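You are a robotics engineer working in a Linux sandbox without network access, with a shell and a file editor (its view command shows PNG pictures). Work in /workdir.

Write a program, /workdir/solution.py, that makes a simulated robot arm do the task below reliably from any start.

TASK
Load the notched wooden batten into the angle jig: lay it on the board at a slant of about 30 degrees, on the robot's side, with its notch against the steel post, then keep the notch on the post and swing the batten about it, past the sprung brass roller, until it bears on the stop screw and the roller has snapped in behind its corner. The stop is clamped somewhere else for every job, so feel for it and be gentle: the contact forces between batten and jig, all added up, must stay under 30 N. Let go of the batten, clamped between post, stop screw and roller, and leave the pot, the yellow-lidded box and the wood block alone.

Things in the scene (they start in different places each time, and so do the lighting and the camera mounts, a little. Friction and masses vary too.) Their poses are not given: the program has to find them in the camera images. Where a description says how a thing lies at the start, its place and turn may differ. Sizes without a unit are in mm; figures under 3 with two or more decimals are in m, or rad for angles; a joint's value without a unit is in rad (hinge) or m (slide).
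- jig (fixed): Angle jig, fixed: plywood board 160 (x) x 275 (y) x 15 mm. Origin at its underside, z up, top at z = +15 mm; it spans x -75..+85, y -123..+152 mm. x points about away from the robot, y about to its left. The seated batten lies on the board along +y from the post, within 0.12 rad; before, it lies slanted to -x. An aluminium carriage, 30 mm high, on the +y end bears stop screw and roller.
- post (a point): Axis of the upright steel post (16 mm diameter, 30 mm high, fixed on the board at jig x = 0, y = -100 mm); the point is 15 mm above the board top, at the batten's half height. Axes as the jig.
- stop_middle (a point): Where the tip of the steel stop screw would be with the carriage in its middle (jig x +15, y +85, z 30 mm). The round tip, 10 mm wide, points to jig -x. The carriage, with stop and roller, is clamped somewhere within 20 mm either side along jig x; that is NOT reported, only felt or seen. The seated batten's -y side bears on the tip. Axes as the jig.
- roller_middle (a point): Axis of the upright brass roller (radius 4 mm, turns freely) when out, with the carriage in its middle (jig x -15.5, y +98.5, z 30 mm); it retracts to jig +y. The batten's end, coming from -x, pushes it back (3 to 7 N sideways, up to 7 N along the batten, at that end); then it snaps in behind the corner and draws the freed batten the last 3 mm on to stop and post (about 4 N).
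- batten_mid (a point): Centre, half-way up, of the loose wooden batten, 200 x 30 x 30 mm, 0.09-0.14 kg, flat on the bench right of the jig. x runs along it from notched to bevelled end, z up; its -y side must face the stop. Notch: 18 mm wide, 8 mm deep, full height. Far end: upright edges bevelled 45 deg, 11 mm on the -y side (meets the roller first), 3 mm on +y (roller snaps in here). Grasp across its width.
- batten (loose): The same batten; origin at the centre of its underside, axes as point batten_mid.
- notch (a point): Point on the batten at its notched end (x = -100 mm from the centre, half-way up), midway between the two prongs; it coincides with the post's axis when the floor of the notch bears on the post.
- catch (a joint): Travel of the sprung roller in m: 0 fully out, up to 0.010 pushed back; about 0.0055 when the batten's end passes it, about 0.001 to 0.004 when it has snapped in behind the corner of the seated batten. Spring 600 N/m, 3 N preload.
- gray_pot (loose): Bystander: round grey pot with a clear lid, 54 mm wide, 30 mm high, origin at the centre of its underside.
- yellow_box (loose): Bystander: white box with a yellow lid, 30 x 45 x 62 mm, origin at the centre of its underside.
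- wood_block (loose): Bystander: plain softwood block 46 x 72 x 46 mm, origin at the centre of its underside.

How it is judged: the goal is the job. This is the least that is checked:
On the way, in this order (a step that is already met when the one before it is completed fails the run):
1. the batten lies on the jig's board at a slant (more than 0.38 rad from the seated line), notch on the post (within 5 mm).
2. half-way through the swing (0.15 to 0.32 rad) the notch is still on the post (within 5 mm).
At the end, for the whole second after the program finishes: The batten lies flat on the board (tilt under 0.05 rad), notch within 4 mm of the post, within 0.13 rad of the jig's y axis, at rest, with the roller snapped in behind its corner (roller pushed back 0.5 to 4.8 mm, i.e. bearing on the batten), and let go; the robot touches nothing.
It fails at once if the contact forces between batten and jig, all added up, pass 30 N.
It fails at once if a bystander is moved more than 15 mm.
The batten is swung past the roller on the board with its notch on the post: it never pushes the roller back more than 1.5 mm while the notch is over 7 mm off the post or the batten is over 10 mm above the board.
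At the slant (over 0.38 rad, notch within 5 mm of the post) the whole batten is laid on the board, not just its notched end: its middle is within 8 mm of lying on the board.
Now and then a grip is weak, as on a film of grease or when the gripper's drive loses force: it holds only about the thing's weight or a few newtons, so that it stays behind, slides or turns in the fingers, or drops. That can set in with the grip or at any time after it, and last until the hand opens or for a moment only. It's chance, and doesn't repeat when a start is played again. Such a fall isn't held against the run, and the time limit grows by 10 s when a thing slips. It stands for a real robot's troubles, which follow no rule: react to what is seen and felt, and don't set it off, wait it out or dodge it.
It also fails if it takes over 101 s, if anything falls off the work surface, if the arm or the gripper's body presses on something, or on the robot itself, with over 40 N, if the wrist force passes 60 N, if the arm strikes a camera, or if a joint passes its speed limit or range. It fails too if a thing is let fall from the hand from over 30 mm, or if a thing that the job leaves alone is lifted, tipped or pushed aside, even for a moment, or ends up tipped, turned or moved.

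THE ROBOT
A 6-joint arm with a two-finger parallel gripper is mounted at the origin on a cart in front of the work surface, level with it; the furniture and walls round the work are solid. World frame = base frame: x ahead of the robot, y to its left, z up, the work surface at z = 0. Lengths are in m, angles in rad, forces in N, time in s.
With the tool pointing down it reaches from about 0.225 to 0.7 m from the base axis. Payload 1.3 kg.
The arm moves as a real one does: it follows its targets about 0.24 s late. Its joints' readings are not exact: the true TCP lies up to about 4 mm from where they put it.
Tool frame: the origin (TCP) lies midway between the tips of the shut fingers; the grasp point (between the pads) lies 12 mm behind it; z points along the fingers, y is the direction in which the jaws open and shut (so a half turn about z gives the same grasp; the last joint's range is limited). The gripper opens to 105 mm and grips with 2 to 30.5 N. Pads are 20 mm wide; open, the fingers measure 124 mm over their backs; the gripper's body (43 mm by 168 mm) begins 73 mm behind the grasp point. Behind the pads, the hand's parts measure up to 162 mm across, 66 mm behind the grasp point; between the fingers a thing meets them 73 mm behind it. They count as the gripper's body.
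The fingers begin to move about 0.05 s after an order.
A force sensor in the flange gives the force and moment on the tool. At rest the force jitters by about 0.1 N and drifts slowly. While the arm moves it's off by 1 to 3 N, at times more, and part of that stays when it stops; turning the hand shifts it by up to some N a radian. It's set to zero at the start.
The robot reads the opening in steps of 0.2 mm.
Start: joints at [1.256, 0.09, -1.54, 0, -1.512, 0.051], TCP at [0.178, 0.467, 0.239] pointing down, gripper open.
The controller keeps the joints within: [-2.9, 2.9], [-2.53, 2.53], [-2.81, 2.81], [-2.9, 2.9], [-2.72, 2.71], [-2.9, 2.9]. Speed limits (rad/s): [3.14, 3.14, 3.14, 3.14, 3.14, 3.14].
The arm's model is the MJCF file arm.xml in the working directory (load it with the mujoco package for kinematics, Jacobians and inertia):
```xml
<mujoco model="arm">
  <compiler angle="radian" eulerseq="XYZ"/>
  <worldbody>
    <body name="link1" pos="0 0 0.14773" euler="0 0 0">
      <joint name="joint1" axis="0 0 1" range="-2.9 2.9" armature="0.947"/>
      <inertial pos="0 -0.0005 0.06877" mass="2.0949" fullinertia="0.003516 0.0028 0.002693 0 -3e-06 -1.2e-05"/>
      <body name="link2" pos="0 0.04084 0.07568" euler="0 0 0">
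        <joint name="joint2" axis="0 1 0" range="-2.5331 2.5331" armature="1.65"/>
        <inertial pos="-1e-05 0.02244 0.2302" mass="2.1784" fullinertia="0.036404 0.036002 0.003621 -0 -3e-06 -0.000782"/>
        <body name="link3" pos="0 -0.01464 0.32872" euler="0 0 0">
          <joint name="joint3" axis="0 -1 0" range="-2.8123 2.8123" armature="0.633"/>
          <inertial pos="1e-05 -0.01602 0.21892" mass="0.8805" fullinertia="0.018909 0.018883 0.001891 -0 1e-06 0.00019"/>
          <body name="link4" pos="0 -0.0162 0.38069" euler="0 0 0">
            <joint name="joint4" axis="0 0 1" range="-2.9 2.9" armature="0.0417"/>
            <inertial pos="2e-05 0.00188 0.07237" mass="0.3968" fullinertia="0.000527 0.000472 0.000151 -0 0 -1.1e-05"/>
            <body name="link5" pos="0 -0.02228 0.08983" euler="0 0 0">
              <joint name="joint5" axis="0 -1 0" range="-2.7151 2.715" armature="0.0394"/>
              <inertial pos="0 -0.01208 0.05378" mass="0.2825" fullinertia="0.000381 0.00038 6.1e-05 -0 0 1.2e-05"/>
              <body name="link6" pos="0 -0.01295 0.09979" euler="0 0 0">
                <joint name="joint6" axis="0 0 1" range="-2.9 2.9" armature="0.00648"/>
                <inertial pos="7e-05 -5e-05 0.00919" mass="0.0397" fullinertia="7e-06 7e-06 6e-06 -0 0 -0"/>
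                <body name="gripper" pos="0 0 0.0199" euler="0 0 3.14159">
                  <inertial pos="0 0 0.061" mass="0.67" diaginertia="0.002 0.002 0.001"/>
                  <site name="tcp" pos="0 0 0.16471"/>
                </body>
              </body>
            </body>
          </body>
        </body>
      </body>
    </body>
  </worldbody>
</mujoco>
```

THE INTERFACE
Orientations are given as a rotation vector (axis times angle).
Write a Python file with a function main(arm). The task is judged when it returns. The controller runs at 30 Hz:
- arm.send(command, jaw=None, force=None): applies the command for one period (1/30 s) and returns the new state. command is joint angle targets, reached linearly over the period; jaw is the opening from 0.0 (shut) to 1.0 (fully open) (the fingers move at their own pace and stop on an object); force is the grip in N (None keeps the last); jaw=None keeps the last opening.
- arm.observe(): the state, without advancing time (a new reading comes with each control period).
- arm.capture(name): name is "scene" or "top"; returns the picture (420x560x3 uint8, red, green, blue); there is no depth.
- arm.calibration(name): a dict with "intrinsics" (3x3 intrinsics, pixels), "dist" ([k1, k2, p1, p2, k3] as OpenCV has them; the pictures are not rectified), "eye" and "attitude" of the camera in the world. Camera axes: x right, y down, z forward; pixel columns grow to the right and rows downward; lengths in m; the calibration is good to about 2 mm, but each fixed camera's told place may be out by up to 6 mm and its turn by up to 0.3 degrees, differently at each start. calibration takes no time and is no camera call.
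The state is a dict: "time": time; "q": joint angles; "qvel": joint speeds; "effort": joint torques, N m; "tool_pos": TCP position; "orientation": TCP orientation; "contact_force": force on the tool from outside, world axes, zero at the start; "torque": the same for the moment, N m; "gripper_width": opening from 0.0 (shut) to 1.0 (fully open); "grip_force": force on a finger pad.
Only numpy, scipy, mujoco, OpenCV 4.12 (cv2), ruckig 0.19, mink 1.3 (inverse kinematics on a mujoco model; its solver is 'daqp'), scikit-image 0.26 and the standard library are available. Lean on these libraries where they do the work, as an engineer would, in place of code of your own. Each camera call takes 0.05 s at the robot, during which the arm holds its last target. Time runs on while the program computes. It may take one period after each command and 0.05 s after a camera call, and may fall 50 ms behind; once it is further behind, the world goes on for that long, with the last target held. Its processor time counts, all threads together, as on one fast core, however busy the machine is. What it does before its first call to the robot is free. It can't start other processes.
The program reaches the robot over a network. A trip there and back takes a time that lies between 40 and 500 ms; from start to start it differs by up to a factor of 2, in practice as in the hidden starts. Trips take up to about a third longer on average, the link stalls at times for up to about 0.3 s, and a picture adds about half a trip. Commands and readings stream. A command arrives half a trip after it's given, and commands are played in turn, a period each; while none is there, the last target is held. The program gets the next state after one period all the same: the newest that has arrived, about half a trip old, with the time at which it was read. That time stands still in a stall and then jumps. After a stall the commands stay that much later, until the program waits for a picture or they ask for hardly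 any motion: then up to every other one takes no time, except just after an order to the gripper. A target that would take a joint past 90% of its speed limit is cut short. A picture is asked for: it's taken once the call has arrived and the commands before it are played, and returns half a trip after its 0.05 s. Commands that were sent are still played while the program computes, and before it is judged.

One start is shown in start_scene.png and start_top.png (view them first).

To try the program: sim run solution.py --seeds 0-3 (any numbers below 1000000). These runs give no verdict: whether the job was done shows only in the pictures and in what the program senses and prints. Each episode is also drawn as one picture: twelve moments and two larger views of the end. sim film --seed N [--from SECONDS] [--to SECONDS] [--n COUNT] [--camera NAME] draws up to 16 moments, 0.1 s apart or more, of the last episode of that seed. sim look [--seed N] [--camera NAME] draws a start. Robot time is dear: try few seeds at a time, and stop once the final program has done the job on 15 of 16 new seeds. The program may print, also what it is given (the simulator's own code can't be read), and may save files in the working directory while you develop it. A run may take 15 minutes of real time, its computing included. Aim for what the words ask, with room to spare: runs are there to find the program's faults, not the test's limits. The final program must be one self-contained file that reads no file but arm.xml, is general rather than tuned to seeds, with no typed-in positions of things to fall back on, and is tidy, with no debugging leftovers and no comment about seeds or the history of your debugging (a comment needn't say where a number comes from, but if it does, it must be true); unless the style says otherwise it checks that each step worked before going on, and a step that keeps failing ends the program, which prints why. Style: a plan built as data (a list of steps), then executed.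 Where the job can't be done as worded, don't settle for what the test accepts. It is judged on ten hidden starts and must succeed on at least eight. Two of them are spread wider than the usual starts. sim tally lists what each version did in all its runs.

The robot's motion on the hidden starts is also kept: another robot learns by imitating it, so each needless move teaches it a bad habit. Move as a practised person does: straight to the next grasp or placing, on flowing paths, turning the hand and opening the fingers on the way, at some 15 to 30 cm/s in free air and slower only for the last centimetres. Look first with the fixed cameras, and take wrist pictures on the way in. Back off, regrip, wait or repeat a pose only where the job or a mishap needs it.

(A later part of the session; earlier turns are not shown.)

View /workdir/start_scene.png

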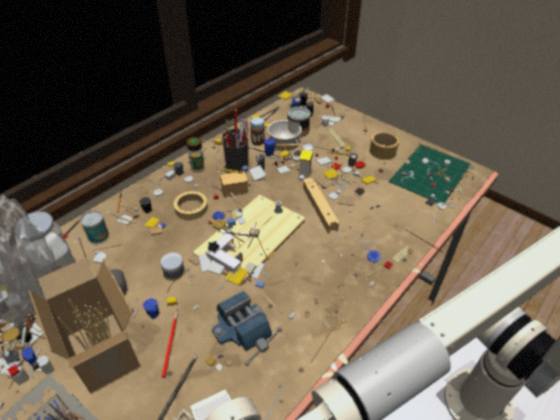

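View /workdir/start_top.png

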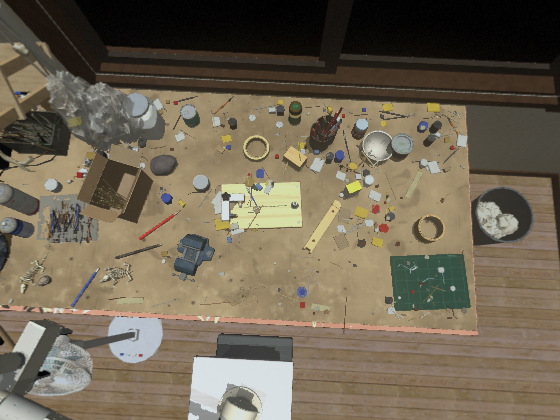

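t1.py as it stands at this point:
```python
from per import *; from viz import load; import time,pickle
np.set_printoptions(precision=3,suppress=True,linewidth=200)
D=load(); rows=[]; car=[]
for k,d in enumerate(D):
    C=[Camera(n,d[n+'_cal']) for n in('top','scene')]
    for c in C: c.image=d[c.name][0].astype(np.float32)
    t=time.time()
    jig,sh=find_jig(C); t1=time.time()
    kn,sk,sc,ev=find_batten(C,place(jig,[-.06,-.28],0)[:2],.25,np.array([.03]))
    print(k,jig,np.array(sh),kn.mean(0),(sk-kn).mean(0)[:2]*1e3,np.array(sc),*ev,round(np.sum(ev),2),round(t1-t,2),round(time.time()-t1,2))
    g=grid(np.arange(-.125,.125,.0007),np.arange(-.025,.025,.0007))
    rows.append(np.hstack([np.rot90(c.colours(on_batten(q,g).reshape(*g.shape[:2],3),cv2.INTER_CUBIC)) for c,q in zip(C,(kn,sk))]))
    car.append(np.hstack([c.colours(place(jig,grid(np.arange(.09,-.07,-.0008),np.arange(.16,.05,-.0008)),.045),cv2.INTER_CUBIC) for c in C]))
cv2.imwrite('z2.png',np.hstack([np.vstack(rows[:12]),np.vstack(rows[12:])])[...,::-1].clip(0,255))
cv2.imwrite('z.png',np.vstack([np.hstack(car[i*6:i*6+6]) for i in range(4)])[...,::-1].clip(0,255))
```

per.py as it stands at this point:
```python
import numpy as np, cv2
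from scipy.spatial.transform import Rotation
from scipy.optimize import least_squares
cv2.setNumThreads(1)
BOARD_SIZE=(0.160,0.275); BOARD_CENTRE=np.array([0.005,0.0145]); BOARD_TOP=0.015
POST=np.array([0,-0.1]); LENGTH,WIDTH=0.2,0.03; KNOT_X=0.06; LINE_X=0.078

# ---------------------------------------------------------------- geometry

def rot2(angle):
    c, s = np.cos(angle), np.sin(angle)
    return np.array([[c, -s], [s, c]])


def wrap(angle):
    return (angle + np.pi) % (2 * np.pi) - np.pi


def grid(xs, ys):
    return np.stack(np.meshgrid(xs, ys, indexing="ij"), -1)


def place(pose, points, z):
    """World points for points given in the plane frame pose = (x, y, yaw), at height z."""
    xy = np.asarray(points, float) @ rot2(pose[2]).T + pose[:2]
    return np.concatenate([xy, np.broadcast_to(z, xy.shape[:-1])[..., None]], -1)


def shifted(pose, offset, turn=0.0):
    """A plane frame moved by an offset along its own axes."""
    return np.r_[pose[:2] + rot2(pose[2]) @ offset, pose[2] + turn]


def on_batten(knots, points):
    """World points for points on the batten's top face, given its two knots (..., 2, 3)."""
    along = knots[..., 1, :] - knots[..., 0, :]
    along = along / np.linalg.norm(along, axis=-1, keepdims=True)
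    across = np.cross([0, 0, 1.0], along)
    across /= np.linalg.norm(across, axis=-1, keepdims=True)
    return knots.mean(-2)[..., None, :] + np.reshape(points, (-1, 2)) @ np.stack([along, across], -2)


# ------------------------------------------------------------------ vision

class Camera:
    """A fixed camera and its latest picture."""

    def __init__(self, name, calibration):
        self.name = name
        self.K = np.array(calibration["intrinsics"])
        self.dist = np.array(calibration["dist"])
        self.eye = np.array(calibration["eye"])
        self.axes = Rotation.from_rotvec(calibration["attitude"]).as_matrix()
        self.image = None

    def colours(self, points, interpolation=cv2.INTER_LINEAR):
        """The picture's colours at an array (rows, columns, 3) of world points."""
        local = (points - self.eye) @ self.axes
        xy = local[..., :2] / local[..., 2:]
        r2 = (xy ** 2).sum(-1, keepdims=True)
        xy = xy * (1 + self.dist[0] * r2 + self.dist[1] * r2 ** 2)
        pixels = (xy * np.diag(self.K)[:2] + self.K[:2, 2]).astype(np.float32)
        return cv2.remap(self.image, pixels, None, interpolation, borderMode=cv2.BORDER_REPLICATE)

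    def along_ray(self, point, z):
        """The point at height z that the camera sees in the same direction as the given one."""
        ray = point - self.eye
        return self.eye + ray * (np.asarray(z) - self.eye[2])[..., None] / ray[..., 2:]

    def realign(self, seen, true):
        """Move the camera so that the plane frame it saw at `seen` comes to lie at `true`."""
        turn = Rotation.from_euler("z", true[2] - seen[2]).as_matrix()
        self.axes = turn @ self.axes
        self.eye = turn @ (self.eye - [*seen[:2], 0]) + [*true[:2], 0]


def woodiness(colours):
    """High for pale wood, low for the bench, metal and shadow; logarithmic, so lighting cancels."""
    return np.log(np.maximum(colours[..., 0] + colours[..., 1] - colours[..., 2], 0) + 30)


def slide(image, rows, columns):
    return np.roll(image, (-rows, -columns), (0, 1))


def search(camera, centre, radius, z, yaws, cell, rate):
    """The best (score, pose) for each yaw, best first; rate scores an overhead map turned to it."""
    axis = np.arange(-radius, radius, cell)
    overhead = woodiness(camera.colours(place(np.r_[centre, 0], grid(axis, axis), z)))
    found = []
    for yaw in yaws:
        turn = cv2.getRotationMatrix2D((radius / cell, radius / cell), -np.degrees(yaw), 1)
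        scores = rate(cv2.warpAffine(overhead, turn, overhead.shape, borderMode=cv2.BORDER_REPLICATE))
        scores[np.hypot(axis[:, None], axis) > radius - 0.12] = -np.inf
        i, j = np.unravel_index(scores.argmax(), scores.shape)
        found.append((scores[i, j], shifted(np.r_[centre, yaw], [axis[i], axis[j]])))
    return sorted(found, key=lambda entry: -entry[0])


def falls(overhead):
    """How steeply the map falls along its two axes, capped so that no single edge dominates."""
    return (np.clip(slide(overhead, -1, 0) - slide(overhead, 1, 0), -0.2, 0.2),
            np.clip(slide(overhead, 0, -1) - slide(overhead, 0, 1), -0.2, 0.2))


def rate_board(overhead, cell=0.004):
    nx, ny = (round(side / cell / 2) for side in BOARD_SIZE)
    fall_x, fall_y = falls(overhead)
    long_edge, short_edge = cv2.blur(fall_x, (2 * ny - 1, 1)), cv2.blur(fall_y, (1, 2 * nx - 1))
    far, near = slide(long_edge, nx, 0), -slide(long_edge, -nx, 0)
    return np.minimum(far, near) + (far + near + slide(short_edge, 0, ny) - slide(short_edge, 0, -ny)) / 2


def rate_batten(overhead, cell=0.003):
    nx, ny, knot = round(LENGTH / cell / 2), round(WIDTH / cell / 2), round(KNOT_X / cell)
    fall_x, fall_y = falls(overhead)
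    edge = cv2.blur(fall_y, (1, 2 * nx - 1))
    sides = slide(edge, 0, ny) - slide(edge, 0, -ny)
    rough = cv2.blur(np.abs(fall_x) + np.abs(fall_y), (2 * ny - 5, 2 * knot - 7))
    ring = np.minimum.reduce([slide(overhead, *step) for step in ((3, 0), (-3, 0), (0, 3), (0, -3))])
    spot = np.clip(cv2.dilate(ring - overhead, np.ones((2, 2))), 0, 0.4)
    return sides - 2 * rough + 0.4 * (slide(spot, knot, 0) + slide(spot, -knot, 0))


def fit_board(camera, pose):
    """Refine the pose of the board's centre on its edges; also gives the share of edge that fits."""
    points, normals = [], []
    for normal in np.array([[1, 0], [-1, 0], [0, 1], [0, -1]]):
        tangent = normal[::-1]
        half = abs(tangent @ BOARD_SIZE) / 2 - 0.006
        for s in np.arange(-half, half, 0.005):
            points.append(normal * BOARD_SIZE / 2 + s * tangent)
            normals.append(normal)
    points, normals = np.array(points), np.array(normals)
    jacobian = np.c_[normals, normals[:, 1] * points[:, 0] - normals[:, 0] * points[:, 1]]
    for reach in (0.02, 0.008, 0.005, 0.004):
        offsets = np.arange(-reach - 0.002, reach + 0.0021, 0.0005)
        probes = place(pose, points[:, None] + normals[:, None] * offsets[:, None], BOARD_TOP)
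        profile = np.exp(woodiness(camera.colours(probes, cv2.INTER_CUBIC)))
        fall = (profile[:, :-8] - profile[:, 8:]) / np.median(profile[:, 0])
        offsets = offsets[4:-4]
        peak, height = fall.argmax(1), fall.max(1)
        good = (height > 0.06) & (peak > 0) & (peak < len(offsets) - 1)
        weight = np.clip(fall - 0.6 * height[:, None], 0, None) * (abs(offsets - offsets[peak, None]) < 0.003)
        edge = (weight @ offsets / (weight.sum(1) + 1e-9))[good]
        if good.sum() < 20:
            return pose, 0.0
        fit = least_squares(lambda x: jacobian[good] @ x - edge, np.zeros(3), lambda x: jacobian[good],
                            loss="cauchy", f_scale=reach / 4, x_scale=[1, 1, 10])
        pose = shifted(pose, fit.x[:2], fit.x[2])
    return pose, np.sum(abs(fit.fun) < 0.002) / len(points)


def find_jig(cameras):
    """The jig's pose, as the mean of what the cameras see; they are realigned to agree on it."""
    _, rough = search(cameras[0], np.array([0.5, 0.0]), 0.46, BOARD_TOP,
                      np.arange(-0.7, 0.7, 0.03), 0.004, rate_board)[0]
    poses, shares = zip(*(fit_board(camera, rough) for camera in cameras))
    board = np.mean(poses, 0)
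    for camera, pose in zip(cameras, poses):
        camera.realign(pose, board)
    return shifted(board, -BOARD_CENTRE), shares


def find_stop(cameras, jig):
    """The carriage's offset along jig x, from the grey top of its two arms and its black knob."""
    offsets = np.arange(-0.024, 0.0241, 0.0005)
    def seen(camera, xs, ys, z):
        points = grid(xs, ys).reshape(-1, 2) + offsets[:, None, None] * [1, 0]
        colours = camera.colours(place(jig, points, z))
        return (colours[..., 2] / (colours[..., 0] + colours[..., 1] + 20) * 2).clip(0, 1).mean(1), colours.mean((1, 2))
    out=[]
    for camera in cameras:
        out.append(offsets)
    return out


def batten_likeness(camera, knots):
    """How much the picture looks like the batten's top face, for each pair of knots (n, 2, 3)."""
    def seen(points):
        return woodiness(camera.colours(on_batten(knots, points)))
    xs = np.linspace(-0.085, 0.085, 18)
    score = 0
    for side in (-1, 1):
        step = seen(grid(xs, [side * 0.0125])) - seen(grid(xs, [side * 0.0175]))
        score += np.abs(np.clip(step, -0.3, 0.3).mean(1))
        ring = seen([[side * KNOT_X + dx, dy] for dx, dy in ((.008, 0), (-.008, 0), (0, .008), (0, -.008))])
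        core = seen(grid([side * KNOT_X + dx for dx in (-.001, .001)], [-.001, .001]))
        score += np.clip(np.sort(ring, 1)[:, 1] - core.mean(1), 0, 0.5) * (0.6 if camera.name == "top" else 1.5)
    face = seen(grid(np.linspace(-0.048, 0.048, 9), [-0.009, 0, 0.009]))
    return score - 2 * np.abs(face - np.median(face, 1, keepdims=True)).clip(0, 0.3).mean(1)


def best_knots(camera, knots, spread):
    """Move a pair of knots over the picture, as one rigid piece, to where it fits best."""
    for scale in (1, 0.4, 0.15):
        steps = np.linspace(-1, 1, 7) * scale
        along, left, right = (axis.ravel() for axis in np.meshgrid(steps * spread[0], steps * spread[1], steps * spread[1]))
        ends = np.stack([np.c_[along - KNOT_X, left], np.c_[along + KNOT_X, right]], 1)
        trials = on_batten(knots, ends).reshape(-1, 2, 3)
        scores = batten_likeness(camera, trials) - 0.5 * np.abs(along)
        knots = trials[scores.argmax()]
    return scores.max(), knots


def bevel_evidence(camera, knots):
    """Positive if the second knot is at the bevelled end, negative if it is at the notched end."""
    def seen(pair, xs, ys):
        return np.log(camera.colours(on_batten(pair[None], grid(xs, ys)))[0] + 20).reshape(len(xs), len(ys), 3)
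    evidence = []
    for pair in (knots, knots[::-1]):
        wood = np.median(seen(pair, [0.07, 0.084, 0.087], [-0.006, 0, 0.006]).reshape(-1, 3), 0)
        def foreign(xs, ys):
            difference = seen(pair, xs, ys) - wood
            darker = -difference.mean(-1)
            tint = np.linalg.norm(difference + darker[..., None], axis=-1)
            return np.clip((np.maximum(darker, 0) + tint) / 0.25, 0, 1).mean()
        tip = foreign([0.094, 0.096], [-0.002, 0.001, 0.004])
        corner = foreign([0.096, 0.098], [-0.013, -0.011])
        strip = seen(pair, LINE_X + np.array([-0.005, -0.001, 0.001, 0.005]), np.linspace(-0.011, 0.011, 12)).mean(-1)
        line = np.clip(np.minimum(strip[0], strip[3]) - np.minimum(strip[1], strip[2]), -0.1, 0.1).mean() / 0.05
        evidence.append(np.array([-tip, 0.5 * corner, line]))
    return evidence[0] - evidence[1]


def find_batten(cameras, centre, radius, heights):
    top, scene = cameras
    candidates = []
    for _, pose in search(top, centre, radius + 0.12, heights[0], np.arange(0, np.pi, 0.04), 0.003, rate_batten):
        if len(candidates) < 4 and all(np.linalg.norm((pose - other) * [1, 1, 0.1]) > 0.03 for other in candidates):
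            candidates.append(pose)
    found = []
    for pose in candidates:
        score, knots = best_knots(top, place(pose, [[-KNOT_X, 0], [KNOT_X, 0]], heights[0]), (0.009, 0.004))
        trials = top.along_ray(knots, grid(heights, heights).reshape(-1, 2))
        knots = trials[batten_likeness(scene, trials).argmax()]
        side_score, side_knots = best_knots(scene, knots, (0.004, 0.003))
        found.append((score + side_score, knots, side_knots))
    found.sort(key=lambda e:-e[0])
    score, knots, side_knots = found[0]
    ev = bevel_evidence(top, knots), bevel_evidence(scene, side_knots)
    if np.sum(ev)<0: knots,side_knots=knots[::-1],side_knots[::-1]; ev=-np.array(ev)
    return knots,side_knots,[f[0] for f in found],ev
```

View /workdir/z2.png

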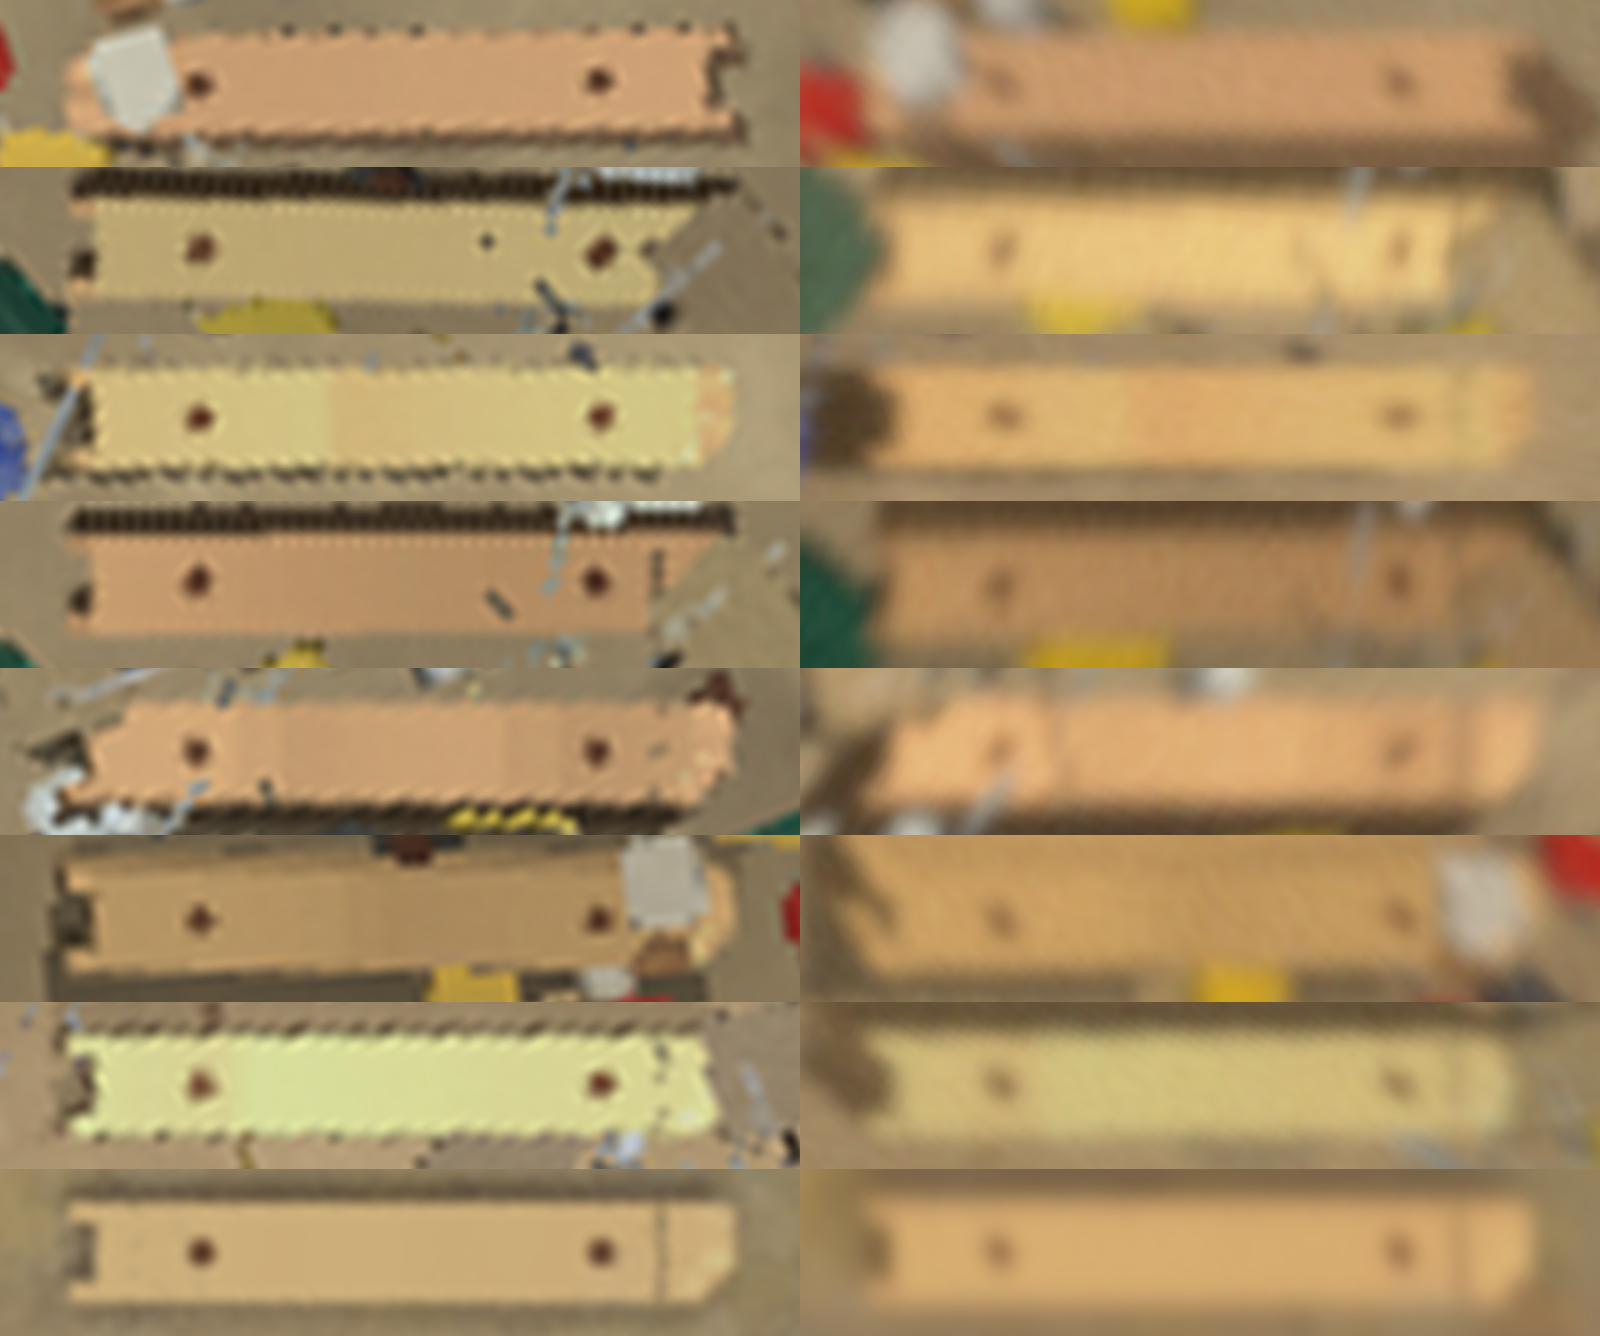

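```bash
cd /workdir; python - <<'E'
s=open('per.py').read()
a=s.index('def bevel_evidence'); b=s.index('def find_batten')
s=s[:a]+'''def bevel_evidence(camera, knots):
    """Positive if the end past the second knot looks bevelled, negative if notched, 0 if hidden."""
    def seen(xs, ys):
        return woodiness(camera.colours(on_batten(knots[None], grid(xs, ys)))).reshape(len(xs), len(ys))
    wood = np.median(seen(np.linspace(0.03, 0.05, 5), [-0.008, 0, 0.008]))
    def woody(xs, ys):
        return np.clip(1.5 + (seen(xs, ys) - wood) / 0.1, 0, 1).mean()
    clear = woody([0.072, 0.083, 0.086], [-0.008, -0.004, 0, 0.004, 0.008]) ** 2
    tip = woody([0.094, 0.096], [-0.002, 0.001, 0.004])
    strip = seen(LINE_X + np.array([-0.005, -0.001, 0.001, 0.005]), np.linspace(-0.011, 0.011, 12))
    line = np.clip(np.minimum(strip[0], strip[3]) - np.minimum(strip[1], strip[2]), -0.02, 0.1).mean() / 0.05
    return tip + clear * (tip - 1 + line)


'''+s[b:]
s=s.replace("ev = bevel_evidence(top, knots), bevel_evidence(scene, side_knots)","ev = np.array([[bevel_evidence(c, k),-bevel_evidence(c, k[::-1])] for c,k in ((top,knots),(scene,side_knots))])")
a=s.index('def find_stop'); b=s.index('def batten_likeness')
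s=s[:a]+'''def find_stop(cameras, jig):
    """The carriage's offset along jig x, from the ends of its grey top and its black knob."""
    offsets = np.arange(-0.024, 0.0241, 0.0005)
    def seen(camera, xs, ys):
        points = grid(xs, ys).reshape(-1, 2) + offsets[:, None, None] * [1, 0]
        colours = camera.colours(place(jig, points, CARRIAGE_TOP))
        return colours[..., 2].mean(1) / np.percentile(colours[..., 2], 90)
    scores = 0
    bar, arm = np.linspace(0.128, 0.140, 5), np.linspace(0.075, 0.105, 9)
    out=[]
    for camera in cameras:
        scores=0
        for edge, inward, ys in ((-0.0335, 1, bar), (0.0305, 1, arm), (0.0545, -1, arm)):
            def blue(x):
                points = grid(x, ys).reshape(-1, 2) + offsets[:, None, None] * [1, 0]
                return np.log(camera.colours(place(jig, points, CARRIAGE_TOP))[..., 2] + 20).mean(1)
            depth = inward * np.array([0.001, 0.003, 0.005])
            e=np.minimum(blue(edge + depth) - blue(edge - depth),1)
            scores=scores+e
            out.append(offsets[e.argmax()])
        out.append(offsets[scores.argmax()])
    return np.array(out)*1e3


'''+s[b:]
s=s.replace("POST=","CARRIAGE_TOP=.045;POST=")
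open('per.py','w').write(s)
E
sed -i 's/print(k,jig.*/print(k,*ev,round(np.sum(ev),2),find_stop(C,jig))/' t1.py; python t1.py
cat > exp1_tail.py <<'E'
import mujoco, mink, pickle, time
from ruckig import Ruckig, InputParameter, OutputParameter, Result
model=mujoco.MjModel.from_xml_path('arm.xml')
def down(yaw): return Rotation.from_euler('z',yaw).as_matrix()@np.diag([1,-1,-1.])
def main(arm):
    np.set_printoptions(precision=4,suppress=True,linewidth=200)
    C=[Camera(n,arm.calibration(n)) for n in('top','scene')]
    pics=[];log=[]
    def snap():
        for c in C: c.image=arm.capture(c.name).astype(np.float32)
        pics.append(([c.image.astype(np.uint8) for c in C],arm.observe()))
    snap()
    jig,_=find_jig(C); kn,sk,_,_=find_batten(C,place(jig,[-.06,-.28],0)[:2],.25,np.array([.03]))
    mid=kn.mean(0); d=kn[1]-kn[0]; by=np.arctan2(d[1],d[0])
    s=arm.observe(); conf=mink.Configuration(model); conf.update(s['q'])
    task=mink.FrameTask('tcp','site',1.,1.)
    Rm=Rotation.from_rotvec(s['orientation']).as_matrix(); cur=np.r_[s['tool_pos'],np.arctan2(Rm[1,0],Rm[0,0])]
    print(cur,by,jig)
    def send(p,tag,**k):
        task.set_target(mink.SE3.from_rotation_and_translation(mink.SO3.from_matrix(down(p[3])),p[:3]))
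        for _ in range(2): conf.integrate_inplace(mink.solve_ik(conf,[task],1.,'daqp',1e-9),1.)
        s=arm.send(conf.q,**k); cur[:]=p; log.append((tag,p.copy(),conf.q,s)); return s
    def move(p,T,tag,**k):
        a=cur.copy(); n=int(T*30)
        for i in range(1,n+1):
            u=i/n; s=send(a+(np.array(p)-a)*(u*u*(3-2*u)),tag,**k)
        return s
    lay=jig[2]+np.pi/2+.52; turn=wrap(lay-by)
    g=by+np.pi*np.round((cur[3]-1.5-turn/2-by)/np.pi)
    move([*mid[:2],.15,g],3.5,'go',jaw=.65); move([*mid[:2],.010,g],1.2,'down'); move(cur.copy(),.5,'w')
    s=move(cur.copy(),1.2,'close',jaw=0,force=30); print(s['gripper_width']*105,s['grip_force'],s['tool_pos'],cur)
    snap()
    move([*mid[:2],.08,g],.8,'lift')
    post=place(jig,POST,0)[:2]; u=np.array([np.cos(lay),np.sin(lay)])
    move([*(post+u*.125),.08,g+turn],2.2,'carry');move([*(post+u*.125),.036,g+turn],.8,'lower'); s=move(cur.copy(),.7,'w'); snap()
    def creep(v,tag,lim,n):
        f0=np.mean([move(cur.copy(),1/29,'w')['contact_force'] for _ in range(15)],0)
        for i in range(n):
            s=send(cur+np.array(v)/30,tag)
            if np.linalg.norm(s['contact_force']-f0)>lim: break
        move(cur.copy(),1.2,tag+'_hold')
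    creep([0,0,-.004,0],'touch',4,150); snap()
    move(cur+[0,0,.003,0],.5,'up')
    creep([*(-u*.004),0,0],'push',5,330); snap()
    move(cur+[*(u*.005),0,0],1.5,'back');move(cur+[0,0,-.002,0],.5,'dn'); move(cur.copy(),1.,'open',jaw=.5);move(cur+[0,0,.08,0],1,'up')
    pickle.dump(dict(log=log,pics=pics,jig=jig,kn=kn,C=[c.__dict__ for c in C],u=u),open(f'data/e1_{time.time():.0f}.pkl','wb'))
E
cat per.py exp1_tail.py > exp1.py; sim run exp1.py --seeds 2-3
```

```text
0 [2.495 1.054] [1.615 1.05 ] 6.21 [-7.5 -6.  20.  -6.5 -8.  -7.  -5.5 -7. ]
1 [0.907 0.998] [1.096 0.861] 3.86 [12.5 14.5 15.  14.  11.5 12.  16.5 13.5]
2 [1.103 2.871] [1.181 2.118] 7.27 [4.5 6.5 5.5 6.  3.5 4.  8.5 5. ]
3 [1.002 2.148] [1.106 1.955] 6.21 [-15.5 -15.  -14.  -15.  -17.5 -16.  -13.5 -16. ]
4 [2.178 1.006] [1.939 1.078] 6.2 [-18.  -17.  -16.5 -17.5 -18.5 -17.  -13.5 -17. ]
5 [1.006 2.971] [1.09  1.584] 6.65 [3.  5.  5.5 4.  2.5 4.  8.5 4.5]
6 [2.803 0.883] [1.782 1.049] 6.52 [19.  21.  21.5 20.5 18.  20.5 23.5 20.5]
7 [-0.133  1.041] [-0.142  0.977] 1.74 [-7.  -6.  -6.  -6.  -9.  -7.5 -5.  -7.5]
8 [0.999 2.572] [1.048 1.41 ] 6.03 [  8.5  10.5 -22.5  10.5   9.   10.   12.5   9.5]
9 [2.822 1.001] [1.796 1.017] 6.64 [14.5 16.  17.5 16.  13.  15.  19.  15.5]
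10 [1.025 2.121] [1.073 2.132] 6.35 [3.  4.  4.5 3.5 0.  0.  6.  2. ]
11 [3.    1.054] [ 1.465 -0.809] 4.71 [-13.  -11.5 -11.  -12.  -14.5 -14.5 -11.  -13.5]
12 [0.981 3.   ] [1.1   1.476] 6.56 [-5.5 -4.  -3.  -4.5 -8.5 -6.5 -1.  -6.5]
13 [2.407 1.077] [1.676 1.05 ] 6.21 [-17.  -15.  -15.  -15.5 -17.5 -16.  -13.5 -16. ]
14 [-0.316  1.895] [0.53  1.718] 3.83 [5.5 7.  7.  6.5 4.5 5.5 9.  5.5]
15 [1.318 0.959] [1.16  1.045] 4.48 [2.  4.5 4.5 3.5 0.5 2.  6.5 2.5]
16 [1.03 0.96] [1.126 1.037] 4.15 [ 4.5  6.  22.   6.   3.   4.5  8.5  5. ]
17 [0.996 2.97 ] [1.044 1.456] 6.47 [-12.5 -10.5  -9.5 -11.  -12.5 -10.5  -8.  -10.5]
18 [1.015 2.051] [1.041 0.968] 5.08 [18.  20.  20.5 19.5 18.  20.5 23.  20. ]
19 [0.446 1.067] [0.572 1.081] 3.17 [-7.  -6.  -5.5 -6.  -8.5 -7.5 -2.5 -7. ]
20 [1.028 2.622] [1.015 2.441] 7.11 [-3.  -1.5 -1.  -1.5 -3.5 -3.  13.5 -2.5]
21 [0.978 1.807] [1.024 1.76 ] 5.57 [  6.    8.  -24.    7.    5.    7.5  11.    7. ]
22 [1.018 1.077] [1.013 0.251] 3.36 [ 6.5  7.5  8.5  7.5  5.5  7.5 10.5  8. ]
23 [1.032 0.429] [ 1.08 -0.6 ] 1.94 [-1.5 -0.5 21.  -0.5 -2.5 -1.5  3.5 -1.5]
seed 2: ran (26.44 s, 0.28 s of it while the program computed)
  peaks (forces smoothed over 0.04 s; joint_speed as a share of its limit): {'wrist_N': 9.52, 'joint_speed': 0.4}
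  printed:
    [0.1781 0.4665 0.2372 1.206 ] -2.9049259745775293 [ 0.5252 -0.0924 -0.1659]
    29.88692175899486 29.984882175922394 [ 0.5079 -0.3334  0.0102] [ 0.5077 -0.3332  0.01    0.2367]
seed 3: ran (27.23 s, 0.28 s of it while the program computed)
  peaks (forces smoothed over 0.04 s; joint_speed as a share of its limit): {'wrist_N': 11.12, 'joint_speed': 0.34}
  printed:
    [0.1781 0.4665 0.2372 1.206 ] -3.0243748798454693 [ 0.5752 -0.0657  0.0348]
    29.88692175899486 29.775803089141846 [ 0.4913 -0.3097  0.0101] [ 0.4913 -0.3096  0.01    0.1172]
seed 2 drawn, picture: /workdir/pics/film_26_2.png
seed 3 drawn, picture: /workdir/pics/film_26_3.png
2 run
[ WARN:0@6.557] global loadsave.cpp:1063 imwrite_ Unsupported depth image for selected encoder is fallbacked to CV_8U.
```

View /workdir/pics/film_26_2.png

```bash
cd /workdir; python -c "import matplotlib; print(matplotlib.__version__)"; cat > a1.py <<'E'
from per import *; import pickle,glob
np.set_printoptions(precision=2,suppress=True,linewidth=200)
rows=[]
for f in sorted(glob.glob('data/e1_*')):
    d=pickle.load(open(f,'rb')); L=d['log']; u=d['u']; B=np.array([[*u,0],[-u[1],u[0],0],[0,0,1]])
    p0=[p for t,p,q,s in L if t=='touch'][0]
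    print(f)
    for i,(t,p,q,s) in enumerate(L):
        nxt=[x[0] for x in L[i:i+25]]
        if (t.endswith('hold') or t in('back',) or 'touch_hold' in nxt or 'push_hold' in nxt) and i%3==0 or i%30==0:
            print(i,t,round(s['time'],2),B@(p[:3]-p0[:3])*1e3,B@(s['tool_pos']-p0[:3])*1e3,B@s['contact_force'],B@s['torque']*10,round(s['gripper_width']*105,1),round(s['grip_force'],1))
    for k in (2,4):
        ims,s=d['pics'][k]
        rows.append(np.hstack([cv2.resize(ims[0][150:280,190:390],None,fx=4,fy=4,interpolation=cv2.INTER_CUBIC),cv2.resize(ims[1][170:300,190:390],None,fx=4,fy=4,interpolation=cv2.INTER_CUBIC)]))
cv2.imwrite('z.png',np.vstack(rows[:1]+rows[2:])[...,::-1])
E
python a1.py
```

View /workdir/z.png

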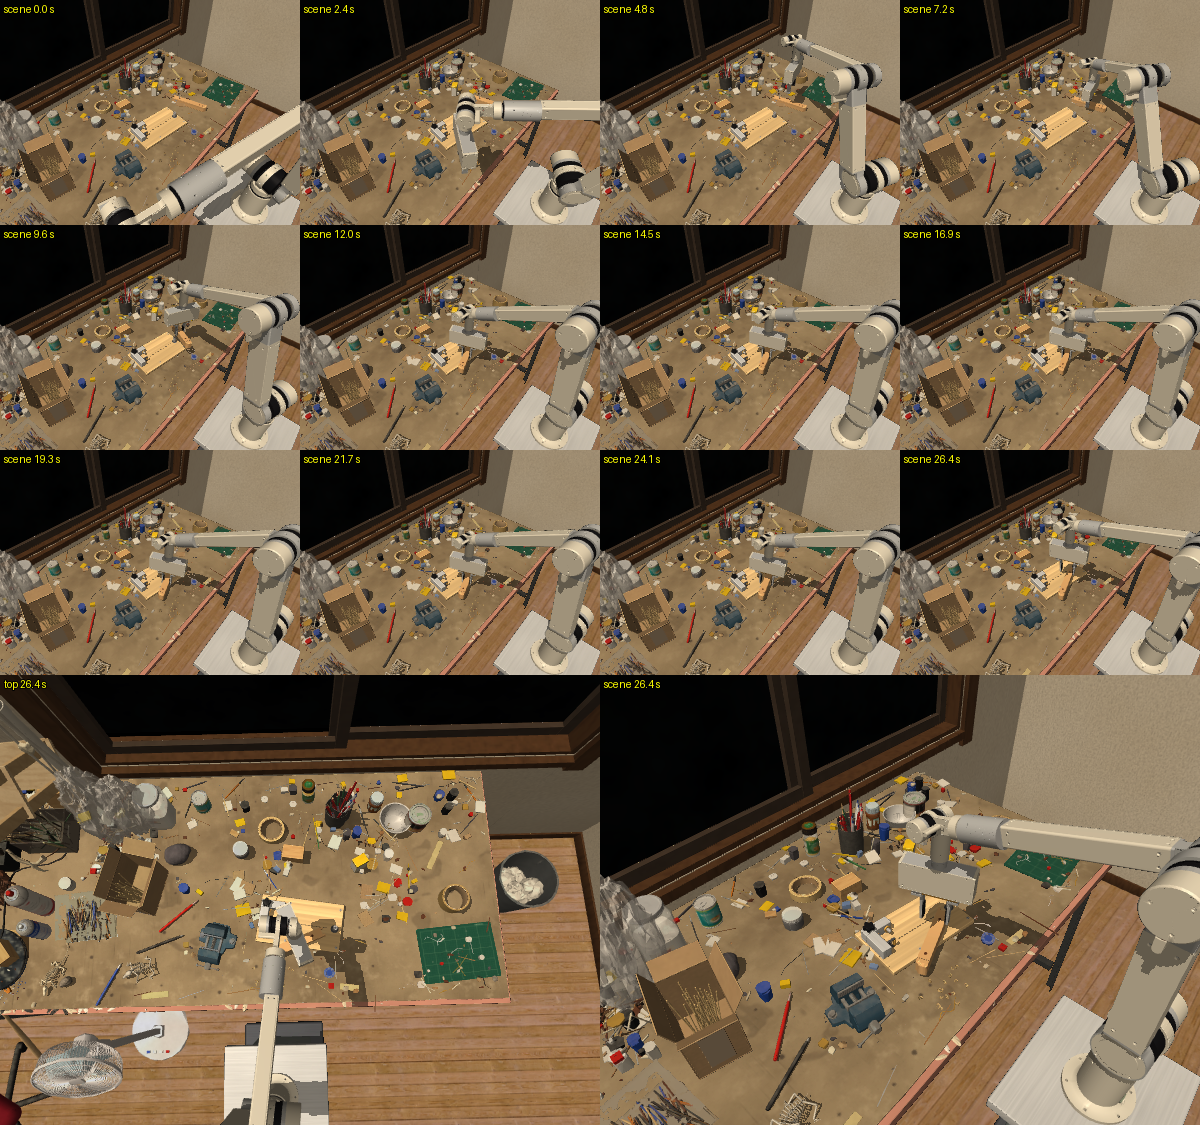

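```text
data/e1_1799217282.pkl
0 go 0.75 [623.1    7.51 201.31] [623.33   7.47 201.33] [0.16 0.02 0.  ] [-0.07 -0.06  0.02] 104.9 0.0
30 go 1.75 [450.14  37.42 183.02] [546.35  20.32 193.33] [-1.01 -0.13  0.79] [ 0.01 -0.12  0.03] 68.2 0.0
60 go 2.75 [111.77  95.94 147.24] [246.12  70.25 162.36] [-1.08 -0.57 -0.38] [ 0.05  0.08 -0.05] 68.2 0.0
90 go 3.74 [-161.21  143.16  118.37] [-72.85 128.43 129.77] [-1.22 -0.17  1.07] [0.   0.23 0.03] 68.2 0.0
120 down 4.75 [-201.28  150.09   55.75] [-201.92  149.18  107.82] [-1.7   0.16  0.42] [ 0.13  0.29 -0.14] 68.2 0.0
150 w 5.74 [-201.28  150.09  -25.87] [-201.1   150.15  -22.12] [-1.08  0.21  0.16] [-0.03  0.2  -0.11] 68.2 0.0
180 close 6.72 [-201.28  150.09  -25.87] [-201.44  150.12  -25.77] [-1.06  0.54 -0.03] [ 0.08 -0.46 -0.03] 29.9 29.8
210 lift 8.28 [-201.28  150.09   36.28] [-197.85  152.07  -12.47] [ 0.02  1.02 -1.87] [ 0.01  0.1  -0.03] 29.9 29.8
240 carry 9.27 [-136.52  101.8    44.13] [-180.09  133.21   45.92] [-1.25  1.29 -1.93] [ 0.18  0.26 -0.11] 29.9 29.8
270 carry 10.27 [-14.91  11.12  44.13] [-57.62  41.01  46.16] [-3.37  1.51 -1.24] [ 0.28  0.3  -0.21] 29.9 29.8
300 lower 11.27 [0.   0.   5.07] [-1.16 -0.87 36.57] [-1.49  2.44 -1.99] [ 0.22  0.18 -0.2 ] 29.9 29.8
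330 w 12.78 [0.   0.   0.13] [-0.02  0.01  0.14] [-1.87  2.05 -1.87] [ 0.25  0.29 -0.17] 29.9 29.8
360 touch 13.79 [ 0.   0.  -2.4] [ 0.04  0.08 -0.97] [-1.6   2.09 -1.22] [ 0.28  0.24 -0.24] 29.9 29.8
390 touch 14.8 [ 0.   0.  -6.4] [-0.02  0.01 -4.87] [-1.64  2.17 -1.56] [ 0.2   0.18 -0.14] 29.9 29.8
420 touch 15.77 [  0.    0.  -10.4] [ 0.02 -0.01 -8.05] [-1.87  1.54 -1.52] [ 0.21  0.23 -0.17] 29.9 29.8
423 touch 15.89 [  0.    0.  -10.8] [ 0.02 -0.01 -8.54] [-2.26  1.83 -1.35] [ 0.35  0.42 -0.08] 29.9 29.8
426 touch 15.99 [  0.    0.  -11.2] [ 0.02 -0.01 -8.94] [-2.01  1.93 -1.69] [ 0.19  0.31 -0.09] 29.9 29.8
429 touch 16.08 [  0.    0.  -11.6] [ 0.02 -0.01 -9.31] [-1.69  1.91 -1.85] [ 0.27  0.29 -0.14] 29.9 29.8
432 touch 16.19 [  0.   0. -12.] [ 0.02 -0.02 -9.74] [-2.01  2.08 -1.38] [ 0.29  0.32 -0.15] 29.9 29.8
435 touch 16.28 [  0.    0.  -12.4] [  0.02  -0.01 -10.11] [-2.09  1.88 -1.12] [ 0.22  0.35 -0.23] 29.9 29.8
438 touch 16.39 [  0.    0.  -12.8] [  0.02  -0.01 -10.54] [-1.96  2.39 -1.13] [ 0.22  0.23 -0.2 ] 29.9 29.8
441 touch 16.5 [  0.    0.  -13.2] [ -0.01  -0.04 -10.89] [-1.72  2.47 -0.1 ] [ 0.66 -0.06 -0.03] 29.9 29.8
444 touch 16.59 [  0.    0.  -13.6] [ -0.11  -0.18 -10.9 ] [-1.17  2.72  1.01] [ 0.89 -0.64 -0.11] 29.9 29.8
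447 touch_hold 16.68 [  0.     0.   -13.87] [ -0.22  -0.34 -10.92] [-1.3   2.99  2.36] [ 1.35 -1.19 -0.21] 29.9 29.8
450 touch_hold 16.79 [  0.     0.   -13.87] [ -0.36  -0.55 -10.93] [-0.38  3.45  4.77] [ 2.05 -2.2  -0.25] 29.9 29.8
453 touch_hold 16.9 [  0.     0.   -13.87] [ -0.48  -0.72 -10.94] [-0.03  3.59  6.83] [ 2.88 -2.99 -0.29] 29.9 29.8
456 touch_hold 16.99 [  0.     0.   -13.87] [ -0.56  -0.83 -10.94] [0.32 3.96 7.95] [ 3.65 -3.63 -0.36] 29.9 29.8
459 touch_hold 17.09 [  0.     0.   -13.87] [ -0.64  -0.95 -10.95] [0.97 3.99 9.48] [ 4.17 -4.21 -0.32] 29.9 29.8
462 touch_hold 17.2 [  0.     0.   -13.87] [ -0.71  -1.04 -10.95] [ 1.22  3.99 10.25] [ 4.65 -4.44 -0.28] 29.9 29.8
465 touch_hold 17.27 [  0.     0.   -13.87] [ -0.74  -1.08 -10.96] [0.78 4.39 9.93] [ 4.79 -4.51 -0.41] 29.9 29.8
468 touch_hold 17.39 [  0.     0.   -13.87] [ -0.77  -1.11 -10.95] [ 1.15  4.41 10.38] [ 4.88 -4.53 -0.4 ] 29.9 29.8
471 touch_hold 17.48 [  0.     0.   -13.87] [ -0.77  -1.12 -10.95] [ 0.93  4.36 10.52] [ 5.06 -4.66 -0.35] 29.9 29.8
474 touch_hold 17.6 [  0.     0.   -13.87] [ -0.77  -1.12 -10.95] [ 1.05  4.11 10.62] [ 5.08 -4.6  -0.35] 29.9 29.8
477 touch_hold 17.69 [  0.     0.   -13.87] [ -0.77  -1.12 -10.95] [ 1.06  4.62 10.52] [ 5.   -4.61 -0.34] 29.9 29.8
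480 touch_hold 17.77 [  0.     0.   -13.87] [ -0.77  -1.12 -10.95] [ 1.2   4.13 10.57] [ 5.08 -4.68 -0.26] 29.9 29.8
510 w 19.32 [  0.     0.   -10.87] [ -0.76  -1.1  -10.94] [-1.52  1.21  6.87] [-0.85 -0.27 -0.23] 29.9 29.8
513 push 19.43 [ -0.13   0.   -10.87] [ -0.75  -1.1  -10.94] [-1.85  1.2   6.84] [-1.01 -0.08 -0.34] 29.9 29.8
516 push 19.52 [ -0.53   0.   -10.87] [ -0.75  -1.1  -10.94] [-1.76  1.05  6.48] [-1.2  -0.09 -0.2 ] 29.9 29.8
519 push 19.63 [ -0.93   0.   -10.87] [ -0.76  -1.1  -10.94] [-1.61  0.95  6.59] [-1.25 -0.03 -0.32] 29.9 29.8
522 push 19.73 [ -1.33   0.   -10.87] [ -0.75  -1.1  -10.94] [-1.6   1.05  6.57] [-1.24 -0.01 -0.22] 29.9 29.8
525 push 19.83 [ -1.73   0.   -10.87] [ -0.75  -1.09 -10.94] [-1.89  0.91  6.37] [-1.39  0.18 -0.29] 29.9 29.8
528 push 19.93 [ -2.13   0.   -10.87] [ -0.75  -1.1  -10.93] [-1.47  0.92  5.54] [-1.62  0.32 -0.23] 29.9 29.8
531 push 20.02 [ -2.53   0.   -10.87] [ -0.75  -1.09 -10.93] [-1.93  0.57  4.59] [-1.87  0.6  -0.35] 29.9 29.8
534 push_hold 20.12 [ -2.67   0.   -10.87] [ -0.6   -0.85 -10.93] [-2.6   0.95  3.36] [-1.84  1.52 -0.26] 29.9 29.8
537 push_hold 20.23 [ -2.67   0.   -10.87] [ -0.6   -0.81 -10.93] [-0.81  0.79  4.24] [-2.24 -1.19 -0.46] 29.9 29.8
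540 push_hold 20.33 [ -2.67   0.   -10.87] [ -0.85  -0.63 -10.92] [0.6  1.76 5.15] [-1.65 -3.2  -0.01] 29.9 29.8
543 push_hold 20.42 [ -2.67   0.   -10.87] [ -1.23  -0.48 -10.92] [0.19 1.78 4.64] [-1.26 -3.32  0.06] 29.9 29.8
546 push_hold 20.52 [ -2.67   0.   -10.87] [ -1.44  -0.42 -10.92] [0.56 1.86 5.12] [-1.33 -3.4   0.04] 29.9 29.8
549 push_hold 20.61 [ -2.67   0.   -10.87] [ -1.51  -0.41 -10.92] [0.62 1.28 5.61] [-1.23 -3.37  0.06] 29.9 29.8
552 push_hold 20.72 [ -2.67   0.   -10.87] [ -1.54  -0.39 -10.92] [0.62 2.02 5.26] [-1.32 -3.4   0.19] 29.9 29.8
555 push_hold 20.82 [ -2.67   0.   -10.87] [ -1.54  -0.39 -10.92] [0.77 1.6  4.89] [-1.27 -3.46  0.2 ] 29.9 29.8
558 push_hold 20.93 [ -2.67   0.   -10.87] [ -1.54  -0.39 -10.92] [0.31 1.93 5.35] [-1.32 -3.48  0.05] 29.9 29.8
561 push_hold 21.01 [ -2.67   0.   -10.87] [ -1.55  -0.4  -10.92] [0.48 1.75 5.25] [-1.26 -3.43  0.11] 29.9 29.8
564 push_hold 21.12 [ -2.67   0.   -10.87] [ -1.55  -0.39 -10.92] [0.47 1.65 5.11] [-1.25 -3.55  0.11] 29.9 29.8
567 push_hold 21.23 [ -2.67   0.   -10.87] [ -1.54  -0.39 -10.92] [0.89 1.72 5.58] [-1.31 -3.41  0.09] 29.9 29.8
570 back 21.83 [ -2.64   0.   -10.87] [ -1.54  -0.4  -10.92] [0.47 2.01 5.52] [-1.14 -3.56  0.11] 29.9 29.8
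573 back 21.94 [ -2.5    0.   -10.87] [ -1.54  -0.4  -10.92] [0.9  1.62 5.26] [-1.28 -3.47  0.01] 29.9 29.8
576 back 22.02 [ -2.25   0.   -10.87] [ -1.54  -0.4  -10.92] [0.83 1.9  5.12] [-1.15 -3.47  0.09] 29.9 29.8
579 back 22.13 [ -1.92   0.   -10.87] [ -1.55  -0.39 -10.92] [0.64 1.45 5.  ] [-1.25 -3.5   0.12] 29.9 29.8
582 back 22.22 [ -1.52   0.   -10.87] [ -1.55  -0.4  -10.92] [0.59 2.14 5.07] [-1.29 -3.43  0.11] 29.9 29.8
585 back 22.35 [ -1.07   0.   -10.87] [ -1.55  -0.4  -10.92] [0.56 1.84 5.38] [-1.26 -3.39  0.11] 29.9 29.8
588 back 22.43 [ -0.58   0.   -10.87] [ -1.54  -0.4  -10.92] [0.64 1.83 4.88] [-1.19 -3.49  0.12] 29.9 29.8
591 back 22.53 [ -0.08   0.   -10.87] [ -1.54  -0.4  -10.92] [0.16 1.63 4.76] [-1.23 -3.52 -0.01] 29.9 29.8
594 back 22.65 [  0.41   0.   -10.87] [ -1.54  -0.4  -10.92] [0.1  1.89 5.58] [-1.31 -3.59  0.09] 29.9 29.8
597 back 22.74 [  0.89   0.   -10.87] [ -1.54  -0.4  -10.92] [0.24 1.29 5.46] [-1.25 -3.44  0.3 ] 29.9 29.8
600 back 22.84 [  1.32   0.   -10.87] [ -1.58  -0.39 -10.92] [-0.45  1.45  4.53] [-1.13 -2.09  0.47] 29.9 29.8
603 back 22.93 [  1.7    0.   -10.87] [ -1.6   -0.39 -10.92] [-1.13  1.61  4.43] [-1.06 -1.12  0.54] 29.9 29.8
606 back 23.05 [  2.01   0.   -10.87] [ -1.57  -0.4  -10.93] [-2.74  2.53  6.36] [0.12 1.69 0.48] 29.9 29.8
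609 back 23.14 [  2.22   0.   -10.87] [ -1.54  -0.42 -10.93] [-3.    2.58  6.88] [0.3  2.41 0.27] 29.9 29.8
612 back 23.24 [  2.33   0.   -10.87] [ -1.39  -0.47 -10.93] [-3.46  1.93  5.89] [-0.2   3.57 -0.08] 29.9 29.8
630 open 23.85 [  2.33   0.   -12.87] [ -0.61  -0.52 -10.95] [-2.79  3.54  8.76] [ 2.05  1.68 -0.34] 29.9 29.8
660 up 24.82 [  2.33   0.   -11.85] [  2.62   0.4  -13.46] [-1.61  1.85 -0.63] [ 0.25  0.2  -0.07] 52.6 0.0
Traceback (most recent call last):
  File "<string>", line 1, in <module>
    import matplotlib; print(matplotlib.__version__)
    ^^^^^^^^^^^^^^^^^
ModuleNotFoundError: No module named 'matplotlib'
```

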